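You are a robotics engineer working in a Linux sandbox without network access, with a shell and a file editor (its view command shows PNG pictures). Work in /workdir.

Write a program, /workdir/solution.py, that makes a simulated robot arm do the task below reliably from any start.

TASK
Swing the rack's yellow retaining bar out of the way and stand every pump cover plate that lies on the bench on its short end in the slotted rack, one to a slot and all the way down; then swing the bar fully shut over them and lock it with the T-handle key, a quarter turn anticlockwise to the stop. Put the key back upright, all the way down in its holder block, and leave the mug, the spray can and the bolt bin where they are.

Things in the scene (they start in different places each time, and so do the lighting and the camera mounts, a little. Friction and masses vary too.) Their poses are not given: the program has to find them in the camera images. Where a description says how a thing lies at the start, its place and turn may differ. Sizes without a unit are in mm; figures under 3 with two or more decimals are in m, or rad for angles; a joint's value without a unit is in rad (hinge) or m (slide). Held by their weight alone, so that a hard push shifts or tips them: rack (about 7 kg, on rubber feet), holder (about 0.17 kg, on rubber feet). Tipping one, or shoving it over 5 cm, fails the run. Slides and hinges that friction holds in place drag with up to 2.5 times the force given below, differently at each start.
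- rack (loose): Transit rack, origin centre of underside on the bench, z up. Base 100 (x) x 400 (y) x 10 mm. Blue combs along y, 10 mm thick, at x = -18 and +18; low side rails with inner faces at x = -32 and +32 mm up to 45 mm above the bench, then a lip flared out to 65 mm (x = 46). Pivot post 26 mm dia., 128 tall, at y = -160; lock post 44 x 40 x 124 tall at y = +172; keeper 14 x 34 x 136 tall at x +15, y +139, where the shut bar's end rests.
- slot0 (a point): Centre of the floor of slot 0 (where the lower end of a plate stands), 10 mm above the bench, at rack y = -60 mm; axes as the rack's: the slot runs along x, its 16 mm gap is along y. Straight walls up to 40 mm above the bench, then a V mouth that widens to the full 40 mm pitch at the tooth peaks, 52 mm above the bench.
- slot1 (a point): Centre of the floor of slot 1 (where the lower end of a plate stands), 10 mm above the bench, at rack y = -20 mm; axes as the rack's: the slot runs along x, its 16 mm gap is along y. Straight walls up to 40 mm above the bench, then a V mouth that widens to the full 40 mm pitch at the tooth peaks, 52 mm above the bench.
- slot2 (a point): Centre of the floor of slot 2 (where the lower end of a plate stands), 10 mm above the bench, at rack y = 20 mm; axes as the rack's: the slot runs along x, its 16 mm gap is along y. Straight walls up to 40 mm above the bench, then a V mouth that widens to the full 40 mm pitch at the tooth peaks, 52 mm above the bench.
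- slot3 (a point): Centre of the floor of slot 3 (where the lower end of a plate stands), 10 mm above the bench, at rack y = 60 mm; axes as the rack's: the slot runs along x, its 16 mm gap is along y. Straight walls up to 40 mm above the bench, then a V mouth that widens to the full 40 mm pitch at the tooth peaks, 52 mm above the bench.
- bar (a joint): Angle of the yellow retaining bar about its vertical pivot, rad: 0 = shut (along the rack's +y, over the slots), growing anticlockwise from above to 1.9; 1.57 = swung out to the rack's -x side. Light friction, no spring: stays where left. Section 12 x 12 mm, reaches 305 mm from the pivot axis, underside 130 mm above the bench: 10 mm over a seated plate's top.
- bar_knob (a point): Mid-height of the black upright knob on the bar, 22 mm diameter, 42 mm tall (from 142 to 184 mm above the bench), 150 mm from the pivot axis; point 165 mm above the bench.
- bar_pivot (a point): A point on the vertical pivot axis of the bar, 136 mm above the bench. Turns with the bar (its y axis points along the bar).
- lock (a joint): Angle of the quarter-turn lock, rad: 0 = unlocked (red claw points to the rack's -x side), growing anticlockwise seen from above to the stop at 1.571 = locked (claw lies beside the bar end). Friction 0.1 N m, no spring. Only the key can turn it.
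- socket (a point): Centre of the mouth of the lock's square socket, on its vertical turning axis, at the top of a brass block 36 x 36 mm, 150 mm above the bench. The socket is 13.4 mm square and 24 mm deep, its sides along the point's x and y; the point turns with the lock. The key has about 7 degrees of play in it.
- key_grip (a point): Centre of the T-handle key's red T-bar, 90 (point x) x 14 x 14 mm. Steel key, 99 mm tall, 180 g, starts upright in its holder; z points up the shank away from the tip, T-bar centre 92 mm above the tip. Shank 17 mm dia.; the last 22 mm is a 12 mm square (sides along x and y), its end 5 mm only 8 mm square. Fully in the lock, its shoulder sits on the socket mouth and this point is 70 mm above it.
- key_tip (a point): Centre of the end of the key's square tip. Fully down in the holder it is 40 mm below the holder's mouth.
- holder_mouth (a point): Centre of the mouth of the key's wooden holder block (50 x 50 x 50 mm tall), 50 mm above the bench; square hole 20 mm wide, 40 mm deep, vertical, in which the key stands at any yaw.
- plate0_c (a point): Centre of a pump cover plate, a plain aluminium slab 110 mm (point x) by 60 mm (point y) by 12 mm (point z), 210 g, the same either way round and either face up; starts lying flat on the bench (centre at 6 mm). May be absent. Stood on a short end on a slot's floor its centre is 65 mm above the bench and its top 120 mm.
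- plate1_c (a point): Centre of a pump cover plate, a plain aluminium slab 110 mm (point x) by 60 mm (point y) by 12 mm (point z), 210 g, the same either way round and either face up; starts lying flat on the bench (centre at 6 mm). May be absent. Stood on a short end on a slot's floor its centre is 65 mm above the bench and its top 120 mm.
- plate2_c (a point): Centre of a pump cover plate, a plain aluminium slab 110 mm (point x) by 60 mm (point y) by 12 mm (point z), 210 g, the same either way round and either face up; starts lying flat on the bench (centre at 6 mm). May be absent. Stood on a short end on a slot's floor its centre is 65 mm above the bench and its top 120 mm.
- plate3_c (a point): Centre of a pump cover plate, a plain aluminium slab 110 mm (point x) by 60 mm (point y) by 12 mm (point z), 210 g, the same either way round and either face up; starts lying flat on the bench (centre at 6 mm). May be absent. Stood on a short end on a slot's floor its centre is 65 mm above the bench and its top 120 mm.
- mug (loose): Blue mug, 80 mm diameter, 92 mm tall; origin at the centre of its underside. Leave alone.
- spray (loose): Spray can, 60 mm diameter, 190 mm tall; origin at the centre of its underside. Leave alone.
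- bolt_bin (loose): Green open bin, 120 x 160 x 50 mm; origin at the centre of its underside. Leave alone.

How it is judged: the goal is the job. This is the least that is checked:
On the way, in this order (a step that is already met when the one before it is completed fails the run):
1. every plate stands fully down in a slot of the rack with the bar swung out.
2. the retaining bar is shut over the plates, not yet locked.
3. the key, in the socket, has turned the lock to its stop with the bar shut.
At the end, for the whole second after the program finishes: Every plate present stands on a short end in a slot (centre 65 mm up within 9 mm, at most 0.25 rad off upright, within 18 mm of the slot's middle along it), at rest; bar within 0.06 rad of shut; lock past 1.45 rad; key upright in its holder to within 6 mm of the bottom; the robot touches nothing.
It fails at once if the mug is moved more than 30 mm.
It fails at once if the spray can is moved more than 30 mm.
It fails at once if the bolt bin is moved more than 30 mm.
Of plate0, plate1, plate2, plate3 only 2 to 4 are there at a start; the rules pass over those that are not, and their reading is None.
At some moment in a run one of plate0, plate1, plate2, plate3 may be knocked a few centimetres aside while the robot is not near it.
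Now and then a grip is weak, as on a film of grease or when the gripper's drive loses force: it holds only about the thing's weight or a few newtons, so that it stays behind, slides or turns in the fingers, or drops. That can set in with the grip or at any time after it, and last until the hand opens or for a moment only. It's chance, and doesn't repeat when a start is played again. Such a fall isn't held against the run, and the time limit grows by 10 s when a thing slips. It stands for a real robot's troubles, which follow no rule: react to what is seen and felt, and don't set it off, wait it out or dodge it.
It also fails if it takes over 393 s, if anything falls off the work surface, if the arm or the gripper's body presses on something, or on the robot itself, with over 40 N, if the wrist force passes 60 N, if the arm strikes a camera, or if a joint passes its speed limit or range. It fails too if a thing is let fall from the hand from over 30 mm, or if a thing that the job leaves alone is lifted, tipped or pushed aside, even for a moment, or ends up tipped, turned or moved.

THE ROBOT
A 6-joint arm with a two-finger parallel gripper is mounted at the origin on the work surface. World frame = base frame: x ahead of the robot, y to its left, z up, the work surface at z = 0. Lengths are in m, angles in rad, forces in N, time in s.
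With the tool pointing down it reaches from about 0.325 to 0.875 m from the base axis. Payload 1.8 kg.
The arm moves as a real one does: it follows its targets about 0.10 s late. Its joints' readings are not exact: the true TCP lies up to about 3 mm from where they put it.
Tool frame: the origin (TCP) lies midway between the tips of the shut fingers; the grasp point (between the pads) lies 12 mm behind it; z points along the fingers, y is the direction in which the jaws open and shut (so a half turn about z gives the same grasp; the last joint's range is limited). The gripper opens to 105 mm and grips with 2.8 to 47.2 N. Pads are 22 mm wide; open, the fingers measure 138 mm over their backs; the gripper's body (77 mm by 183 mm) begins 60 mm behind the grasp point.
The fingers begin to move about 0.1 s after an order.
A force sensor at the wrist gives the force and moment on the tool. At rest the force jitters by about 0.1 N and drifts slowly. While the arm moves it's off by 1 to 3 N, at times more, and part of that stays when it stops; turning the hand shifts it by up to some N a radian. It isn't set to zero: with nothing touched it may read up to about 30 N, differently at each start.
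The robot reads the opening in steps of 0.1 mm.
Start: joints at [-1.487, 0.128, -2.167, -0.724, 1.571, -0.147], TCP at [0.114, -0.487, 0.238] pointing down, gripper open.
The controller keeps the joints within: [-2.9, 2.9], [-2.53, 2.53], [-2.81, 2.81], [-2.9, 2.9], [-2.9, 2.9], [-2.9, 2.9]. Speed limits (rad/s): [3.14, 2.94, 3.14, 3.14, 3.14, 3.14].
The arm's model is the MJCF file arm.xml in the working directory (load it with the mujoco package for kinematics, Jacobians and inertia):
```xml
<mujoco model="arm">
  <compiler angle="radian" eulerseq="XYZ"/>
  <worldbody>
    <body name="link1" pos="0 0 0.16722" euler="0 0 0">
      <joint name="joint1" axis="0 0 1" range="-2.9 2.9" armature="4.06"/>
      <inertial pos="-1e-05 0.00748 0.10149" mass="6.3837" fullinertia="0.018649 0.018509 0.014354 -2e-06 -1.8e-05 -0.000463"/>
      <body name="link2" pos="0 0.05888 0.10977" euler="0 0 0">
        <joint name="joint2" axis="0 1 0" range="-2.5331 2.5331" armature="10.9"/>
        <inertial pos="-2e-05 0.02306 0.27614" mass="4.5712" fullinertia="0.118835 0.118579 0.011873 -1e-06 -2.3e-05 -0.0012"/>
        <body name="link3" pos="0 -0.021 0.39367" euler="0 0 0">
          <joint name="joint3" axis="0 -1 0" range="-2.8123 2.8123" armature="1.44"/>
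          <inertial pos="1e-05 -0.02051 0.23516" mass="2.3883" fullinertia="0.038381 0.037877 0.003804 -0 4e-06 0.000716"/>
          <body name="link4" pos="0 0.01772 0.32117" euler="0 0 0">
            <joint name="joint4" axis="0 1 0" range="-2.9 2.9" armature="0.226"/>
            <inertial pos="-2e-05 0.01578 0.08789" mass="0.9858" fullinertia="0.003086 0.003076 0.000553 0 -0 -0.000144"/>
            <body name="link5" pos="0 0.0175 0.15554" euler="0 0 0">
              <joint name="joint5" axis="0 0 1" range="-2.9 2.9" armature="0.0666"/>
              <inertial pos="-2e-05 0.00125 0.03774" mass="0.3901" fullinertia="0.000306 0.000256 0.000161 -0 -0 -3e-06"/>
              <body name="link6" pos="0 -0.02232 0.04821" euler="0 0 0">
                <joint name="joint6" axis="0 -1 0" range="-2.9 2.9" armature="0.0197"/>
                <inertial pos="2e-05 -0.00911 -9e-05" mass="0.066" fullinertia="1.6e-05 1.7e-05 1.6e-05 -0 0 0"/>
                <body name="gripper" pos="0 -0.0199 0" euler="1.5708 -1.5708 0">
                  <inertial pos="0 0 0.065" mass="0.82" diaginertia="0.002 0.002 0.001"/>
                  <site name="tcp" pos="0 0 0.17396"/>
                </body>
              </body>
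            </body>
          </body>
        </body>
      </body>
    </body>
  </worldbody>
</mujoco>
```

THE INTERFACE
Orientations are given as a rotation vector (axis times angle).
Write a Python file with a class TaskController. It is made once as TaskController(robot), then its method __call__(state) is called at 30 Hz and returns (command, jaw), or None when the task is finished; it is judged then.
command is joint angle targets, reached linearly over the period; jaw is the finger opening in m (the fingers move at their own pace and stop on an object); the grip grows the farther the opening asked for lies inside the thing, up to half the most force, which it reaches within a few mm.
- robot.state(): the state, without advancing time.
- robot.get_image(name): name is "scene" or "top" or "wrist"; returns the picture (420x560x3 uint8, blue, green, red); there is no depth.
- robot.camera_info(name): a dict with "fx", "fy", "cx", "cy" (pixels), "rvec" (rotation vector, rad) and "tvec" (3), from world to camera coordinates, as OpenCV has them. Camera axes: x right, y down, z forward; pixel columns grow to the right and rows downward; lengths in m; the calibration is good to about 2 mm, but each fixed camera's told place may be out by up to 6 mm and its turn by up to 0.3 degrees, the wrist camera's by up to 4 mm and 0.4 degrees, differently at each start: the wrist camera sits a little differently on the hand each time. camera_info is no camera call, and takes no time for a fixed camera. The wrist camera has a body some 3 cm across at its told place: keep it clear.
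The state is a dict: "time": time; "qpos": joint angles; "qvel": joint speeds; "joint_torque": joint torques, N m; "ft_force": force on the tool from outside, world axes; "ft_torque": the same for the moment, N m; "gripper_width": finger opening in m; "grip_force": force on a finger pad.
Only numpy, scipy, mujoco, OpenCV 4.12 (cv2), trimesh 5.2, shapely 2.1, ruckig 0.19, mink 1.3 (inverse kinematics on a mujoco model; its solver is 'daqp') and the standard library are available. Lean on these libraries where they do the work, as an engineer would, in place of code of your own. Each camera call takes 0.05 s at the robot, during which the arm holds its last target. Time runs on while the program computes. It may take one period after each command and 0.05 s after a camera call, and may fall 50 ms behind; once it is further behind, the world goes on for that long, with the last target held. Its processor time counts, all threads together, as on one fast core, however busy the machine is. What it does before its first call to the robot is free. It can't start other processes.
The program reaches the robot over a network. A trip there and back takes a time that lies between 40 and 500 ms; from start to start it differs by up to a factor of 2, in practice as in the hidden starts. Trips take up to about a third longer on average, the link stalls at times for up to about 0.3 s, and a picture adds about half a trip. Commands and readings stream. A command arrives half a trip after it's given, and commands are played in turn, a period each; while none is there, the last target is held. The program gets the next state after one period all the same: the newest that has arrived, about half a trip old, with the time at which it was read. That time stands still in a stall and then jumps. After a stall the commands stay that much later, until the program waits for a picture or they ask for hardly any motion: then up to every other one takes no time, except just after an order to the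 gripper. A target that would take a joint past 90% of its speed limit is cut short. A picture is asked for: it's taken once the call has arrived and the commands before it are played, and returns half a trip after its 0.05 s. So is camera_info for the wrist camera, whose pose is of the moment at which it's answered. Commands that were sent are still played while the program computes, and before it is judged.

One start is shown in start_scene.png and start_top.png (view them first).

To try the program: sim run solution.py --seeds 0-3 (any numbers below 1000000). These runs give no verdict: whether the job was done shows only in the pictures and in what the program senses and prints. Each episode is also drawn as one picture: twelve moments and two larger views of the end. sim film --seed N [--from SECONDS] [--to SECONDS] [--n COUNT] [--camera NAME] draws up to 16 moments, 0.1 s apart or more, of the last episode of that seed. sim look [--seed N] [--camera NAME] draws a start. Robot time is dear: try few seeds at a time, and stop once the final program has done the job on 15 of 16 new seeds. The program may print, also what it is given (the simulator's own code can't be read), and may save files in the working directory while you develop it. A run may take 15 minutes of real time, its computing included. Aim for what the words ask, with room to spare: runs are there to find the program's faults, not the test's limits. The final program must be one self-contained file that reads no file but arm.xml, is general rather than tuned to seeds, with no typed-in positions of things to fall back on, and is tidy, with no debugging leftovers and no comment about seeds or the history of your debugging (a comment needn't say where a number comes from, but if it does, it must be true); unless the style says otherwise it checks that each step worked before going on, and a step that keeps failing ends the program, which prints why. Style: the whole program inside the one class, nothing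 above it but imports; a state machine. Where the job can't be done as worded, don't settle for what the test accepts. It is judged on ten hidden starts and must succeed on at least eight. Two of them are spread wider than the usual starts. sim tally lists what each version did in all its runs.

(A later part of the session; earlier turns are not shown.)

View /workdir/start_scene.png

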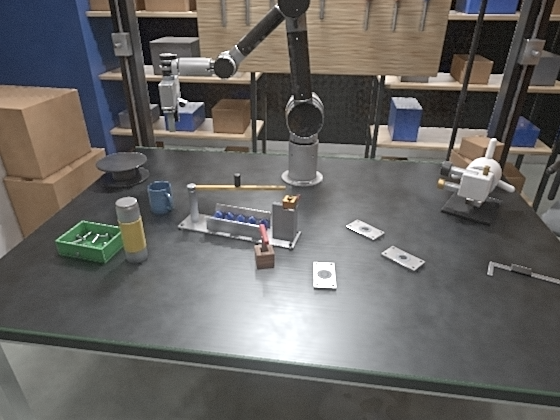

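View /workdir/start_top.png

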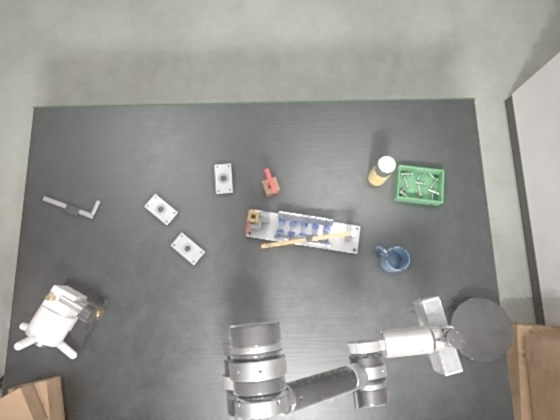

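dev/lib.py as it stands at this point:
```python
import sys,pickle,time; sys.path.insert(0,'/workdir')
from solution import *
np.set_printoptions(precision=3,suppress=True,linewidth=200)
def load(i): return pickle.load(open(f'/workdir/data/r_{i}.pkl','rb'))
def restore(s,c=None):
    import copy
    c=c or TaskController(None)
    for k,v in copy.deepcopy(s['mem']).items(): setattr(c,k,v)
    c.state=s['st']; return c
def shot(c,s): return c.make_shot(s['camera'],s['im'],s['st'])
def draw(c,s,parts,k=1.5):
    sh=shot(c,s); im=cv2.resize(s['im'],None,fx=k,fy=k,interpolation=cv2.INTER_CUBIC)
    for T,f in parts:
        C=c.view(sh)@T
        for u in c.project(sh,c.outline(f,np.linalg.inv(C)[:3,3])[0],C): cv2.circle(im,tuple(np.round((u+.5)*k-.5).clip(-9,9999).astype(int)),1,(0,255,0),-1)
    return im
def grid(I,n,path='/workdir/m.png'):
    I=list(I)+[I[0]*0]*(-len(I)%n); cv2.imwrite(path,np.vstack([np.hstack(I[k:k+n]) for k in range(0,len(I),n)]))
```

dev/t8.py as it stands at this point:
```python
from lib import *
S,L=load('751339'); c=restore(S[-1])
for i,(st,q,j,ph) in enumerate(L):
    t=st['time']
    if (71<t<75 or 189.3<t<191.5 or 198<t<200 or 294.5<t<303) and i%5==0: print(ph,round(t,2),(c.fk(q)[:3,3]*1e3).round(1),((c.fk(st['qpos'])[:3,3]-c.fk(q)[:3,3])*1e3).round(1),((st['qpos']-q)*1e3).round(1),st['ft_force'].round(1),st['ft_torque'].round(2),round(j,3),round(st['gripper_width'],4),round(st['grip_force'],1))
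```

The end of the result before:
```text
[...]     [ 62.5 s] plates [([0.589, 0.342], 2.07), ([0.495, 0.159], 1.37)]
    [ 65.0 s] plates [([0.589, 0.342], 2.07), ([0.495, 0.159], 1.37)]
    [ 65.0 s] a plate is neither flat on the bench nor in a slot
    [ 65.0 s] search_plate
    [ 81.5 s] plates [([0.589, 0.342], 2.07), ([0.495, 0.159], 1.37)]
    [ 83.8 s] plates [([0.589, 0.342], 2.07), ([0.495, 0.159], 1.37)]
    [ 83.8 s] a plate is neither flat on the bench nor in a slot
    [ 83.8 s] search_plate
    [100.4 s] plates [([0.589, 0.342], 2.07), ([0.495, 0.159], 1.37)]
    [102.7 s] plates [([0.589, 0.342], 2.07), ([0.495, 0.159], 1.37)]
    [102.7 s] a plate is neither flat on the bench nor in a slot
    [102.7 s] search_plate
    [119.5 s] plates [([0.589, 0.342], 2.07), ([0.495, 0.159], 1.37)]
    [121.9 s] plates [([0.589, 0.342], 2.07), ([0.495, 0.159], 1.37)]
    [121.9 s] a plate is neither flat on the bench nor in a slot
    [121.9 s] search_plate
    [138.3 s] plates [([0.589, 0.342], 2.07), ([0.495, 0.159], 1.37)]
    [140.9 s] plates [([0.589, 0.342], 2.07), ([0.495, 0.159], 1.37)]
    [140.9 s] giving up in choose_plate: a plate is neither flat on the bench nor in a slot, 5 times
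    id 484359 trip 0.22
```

```bash
cd /workdir; cat > dev/t8.py <<'E'
from lib import *
I=[]
S,L=load('420273'); I+=[S[-5]['im'],S[-3]['im'],S[-1]['im']]
S,L=load('484359'); I+=[s['im'] for s in S if 64<s['st']['time']<80][:6]
I+=[s['im'] for s in S if 36<s['st']['time']<47][:3]
grid(I,3)
c=restore(S[-1])
for i,(st,q,j,ph) in enumerate(L):
    if 34<st['time']<43.5 and i%6==0: print(ph,round(st['time'],2),(c.fk(q)[:3,3]*1e3).round(1),st['ft_force'].round(1),round(j,3),round(st['gripper_width'],4),round(st['grip_force'],1))
S,L=load('477401');c=restore(S[-1])
for i,(st,q,j,ph) in enumerate(L):
    if 212<st['time']<215 and i%3==0: print(ph,round(st['time'],2),q[5].round(2),st['ft_force'].round(1),st['ft_torque'].round(2),round(j,3),round(st['gripper_width'],4),round(st['grip_force'],1))
E
python dev/t8.py
```

View /workdir/m.png

```text
pick_up 34.06 [600.8 319.1  12.2] [ 1.1 -6.1  0.3] 0.076 0.076 0.0
pick_up 34.22 [600.8 319.1  11.3] [ 0.9 -6.   0.7] 0.076 0.076 0.0
pick_up 34.66 [600.8 319.1  11.3] [ 1.1 -6.1  0.4] 0.055 0.076 0.0
pick_up 34.87 [600.8 319.1  11.3] [ 1.  -6.1  0.3] 0.055 0.076 0.0
pick_up 35.08 [600.8 319.1  11.3] [ 0.6 -6.3  0.7] 0.055 0.0596 23.6
pick_up 35.27 [600.8 319.1  11.3] [ 0.9 -6.1  0.6] 0.055 0.0596 23.6
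lift 35.65 [600.8 319.1  15.9] [ 0.8 -6.1  0.6] 0.055 0.0596 23.6
lift 35.88 [600.8 319.1  30.7] [ 0.9 -6.1  0.6] 0.055 0.0596 23.6
lift 36.08 [600.8 319.1  35.3] [ 0.5 -5.8 -1.6] 0.055 0.0595 23.6
lift 36.25 [600.8 319.1  35.3] [ 0.2 -6.2  0.1] 0.055 0.0591 23.6
lay_down 37.23 [600.7 319.2  35.5] [ 1.3 -6.1 -0.6] 0.055 0.0589 23.6
lay_down 37.42 [599.2 322.2  42.6] [ 1.2 -6.1 -0.5] 0.055 0.0589 23.6
lay_down 37.62 [598.  324.5  48.2] [ 1.5 -6.  -0.5] 0.055 0.0589 23.6
lay_down 37.78 [598.  324.5  48.2] [ 1.5 -6.  -1.4] 0.055 0.0589 23.6
lay_down 38.25 [598.  324.5  46.9] [ 1.1 -6.1 -0.7] 0.055 0.0585 23.6
lay_down 38.41 [598.  324.5  44.6] [ 1.1 -6.1 -0.6] 0.055 0.0585 23.6
lay_down 38.63 [598.  324.5  42.3] [ 1.1 -6.2 -0.7] 0.055 0.0585 23.6
lay_down 38.84 [598.  324.5  41.5] [ 1.4 -6.2 -0.1] 0.055 0.0585 23.6
lay_down 39.01 [598.  324.5  39.2] [ 1.4 -6.2 -0.5] 0.055 0.0584 23.6
lay_down 39.23 [598.  324.5  38.2] [ 1.2 -6.3 -0.1] 0.055 0.0584 23.6
lay_down 39.64 [598.  324.5  38.1] [ 1. -6. -0.] 0.055 0.0582 23.6
lay_down 39.85 [598.6 323.4  34.8] [ 0.8 -6.  -0.2] 0.055 0.0582 23.6
lay_down 40.04 [599.1 322.3  31.2] [ 1.3 -6.3  0.5] 0.055 0.0582 23.6
lay_down 40.24 [599.6 321.4  27.6] [ 1.1 -6.1  0.2] 0.055 0.0582 23.6
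lay_down 40.44 [600.  320.6  24. ] [ 0.9 -6.6 -0.3] 0.055 0.0581 23.6
lay_down 40.64 [600.3 320.   20.3] [ 0.5 -5.5 -0.1] 0.055 0.0581 23.6
lay_down 40.84 [600.6 319.5  16.6] [ 1.1 -6.  -0.6] 0.055 0.058 23.6
lay_down 41.04 [600.7 319.4  16. ] [ 1.4 -6.  -0.4] 0.055 0.058 23.6
lay_down 41.45 [600.7 319.4  16. ] [ 0.  -6.2  4.7] 0.076 0.058 23.6
lay_down 41.67 [600.7 319.4  16. ] [-0.3 -6.4  5. ] 0.076 0.058 23.6
lay_down 41.86 [600.7 319.4  16. ] [ 1.2 -6.1  0.5] 0.076 0.0745 0.0
lay_down 42.07 [600.6 319.4  21.4] [ 1.1 -6.2  0.2] 0.076 0.076 0.0
lay_down 42.25 [600.7 319.4  51. ] [ 1.1 -6.2  0.2] 0.076 0.076 0.0
lay_down 42.46 [600.7 319.4  99. ] [ 0.5 -5.5 -1.1] 0.076 0.076 0.0
lay_down 42.62 [600.7 319.4 148.5] [ 1.9 -5.7 -1. ] 0.076 0.076 0.0
lay_down 42.87 [600.7 319.4 192.9] [-0.3 -7.   0.8] 0.076 0.076 0.0
lay_down 43.07 [600.6 319.4 213.4] [ 1.1 -6.3  1.7] 0.076 0.076 0.0
choose_plate 43.24 [600.7 319.3 215. ] [ 2.2 -5.9  0.6] 0.105 0.076 0.0
turn_key 212.2 1.25 [-2.   7.9 -1.1] [ 0.24 -0.1  -0.15] 0.009 0.0139 23.6
turn_key 212.31 1.21 [-2.   7.8 -1.1] [ 0.24 -0.12 -0.16] 0.009 0.0139 23.6
turn_key 212.41 1.14 [-2.   7.9 -1.1] [ 0.23 -0.11 -0.14] 0.009 0.0139 23.6
turn_key 212.49 1.08 [-2.1  7.9 -1. ] [ 0.24 -0.13 -0.16] 0.009 0.0139 23.6
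turn_key 212.61 1.01 [-1.5  8.5 -1.2] [ 0.29 -0.21 -0.17] 0.009 0.0139 23.6
turn_key 212.71 0.94 [-1.5  8.1 -1. ] [ 0.29 -0.36 -0.17] 0.009 0.0139 23.6
turn_key 212.78 0.88 [-0.6  8.2 -0.8] [ 0.39 -0.51 -0.2 ] 0.009 0.0139 23.6
turn_key 212.9 0.81 [ 0.1  8.9 -0.8] [ 0.41 -0.65 -0.38] 0.009 0.0139 23.7
turn_key 212.97 0.75 [ 0.4  8.7 -0.8] [ 0.43 -0.63 -0.45] 0.009 0.0139 23.7
turn_key 213.1 0.68 [-0.4  9.3 -0.8] [ 0.43 -0.62 -0.47] 0.009 0.0139 23.7
turn_key 213.21 0.61 [-0.2  9.5 -0.7] [ 0.42 -0.62 -0.47] 0.009 0.0139 23.7
turn_key 213.31 0.55 [ 0.1  8.5 -0.7] [ 0.42 -0.61 -0.49] 0.009 0.0139 23.7
turn_key 213.41 0.48 [-0.7  8.9 -1. ] [ 0.4  -0.58 -0.51] 0.009 0.0139 23.7
turn_key 213.51 0.42 [-0.5  8.5 -1.3] [ 0.41 -0.58 -0.51] 0.009 0.0139 23.7
turn_key 213.59 0.35 [-0.8  8.2 -0.7] [ 0.39 -0.57 -0.52] 0.009 0.0139 23.7
turn_key 213.68 0.28 [-0.4  8.4 -1.3] [ 0.38 -0.58 -0.53] 0.009 0.0139 23.7
turn_key 213.8 0.3 [-0.3  8.4 -0.9] [ 0.38 -0.58 -0.53] 0.009 0.0139 23.7
turn_key 213.91 0.36 [-0.2  8.5 -0.5] [ 0.37 -0.55 -0.52] 0.009 0.0139 23.7
turn_key 214.0 0.42 [-0.7  8.1 -0.5] [ 0.35 -0.55 -0.55] 0.009 0.0139 23.7
turn_key 214.1 0.48 [-0.8  8.3 -0.9] [ 0.34 -0.55 -0.52] 0.009 0.0139 23.7
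turn_key 214.19 0.52 [-1.4  7.9 -1.1] [ 0.35 -0.55 -0.47] 0.009 0.0139 23.6
turn_key 214.28 0.52 [-1.1  8.4 -0.9] [ 0.36 -0.53 -0.34] 0.009 0.0139 23.6
turn_key 214.4 0.52 [-1.6  8.7 -0.6] [ 0.34 -0.35 -0.3 ] 0.009 0.0139 23.6
turn_key 214.76 0.53 [-3.2  8.  -1.2] [ 0.23  0.11 -0.29] 0.009 0.0139 23.6
turn_key 214.85 0.56 [-3.3  8.1 -1.1] [ 0.24  0.11 -0.29] 0.009 0.0139 23.6
turn_key 214.96 0.6 [-3.4  8.1 -1.2] [ 0.24  0.12 -0.3 ] 0.009 0.0139 23.6
```

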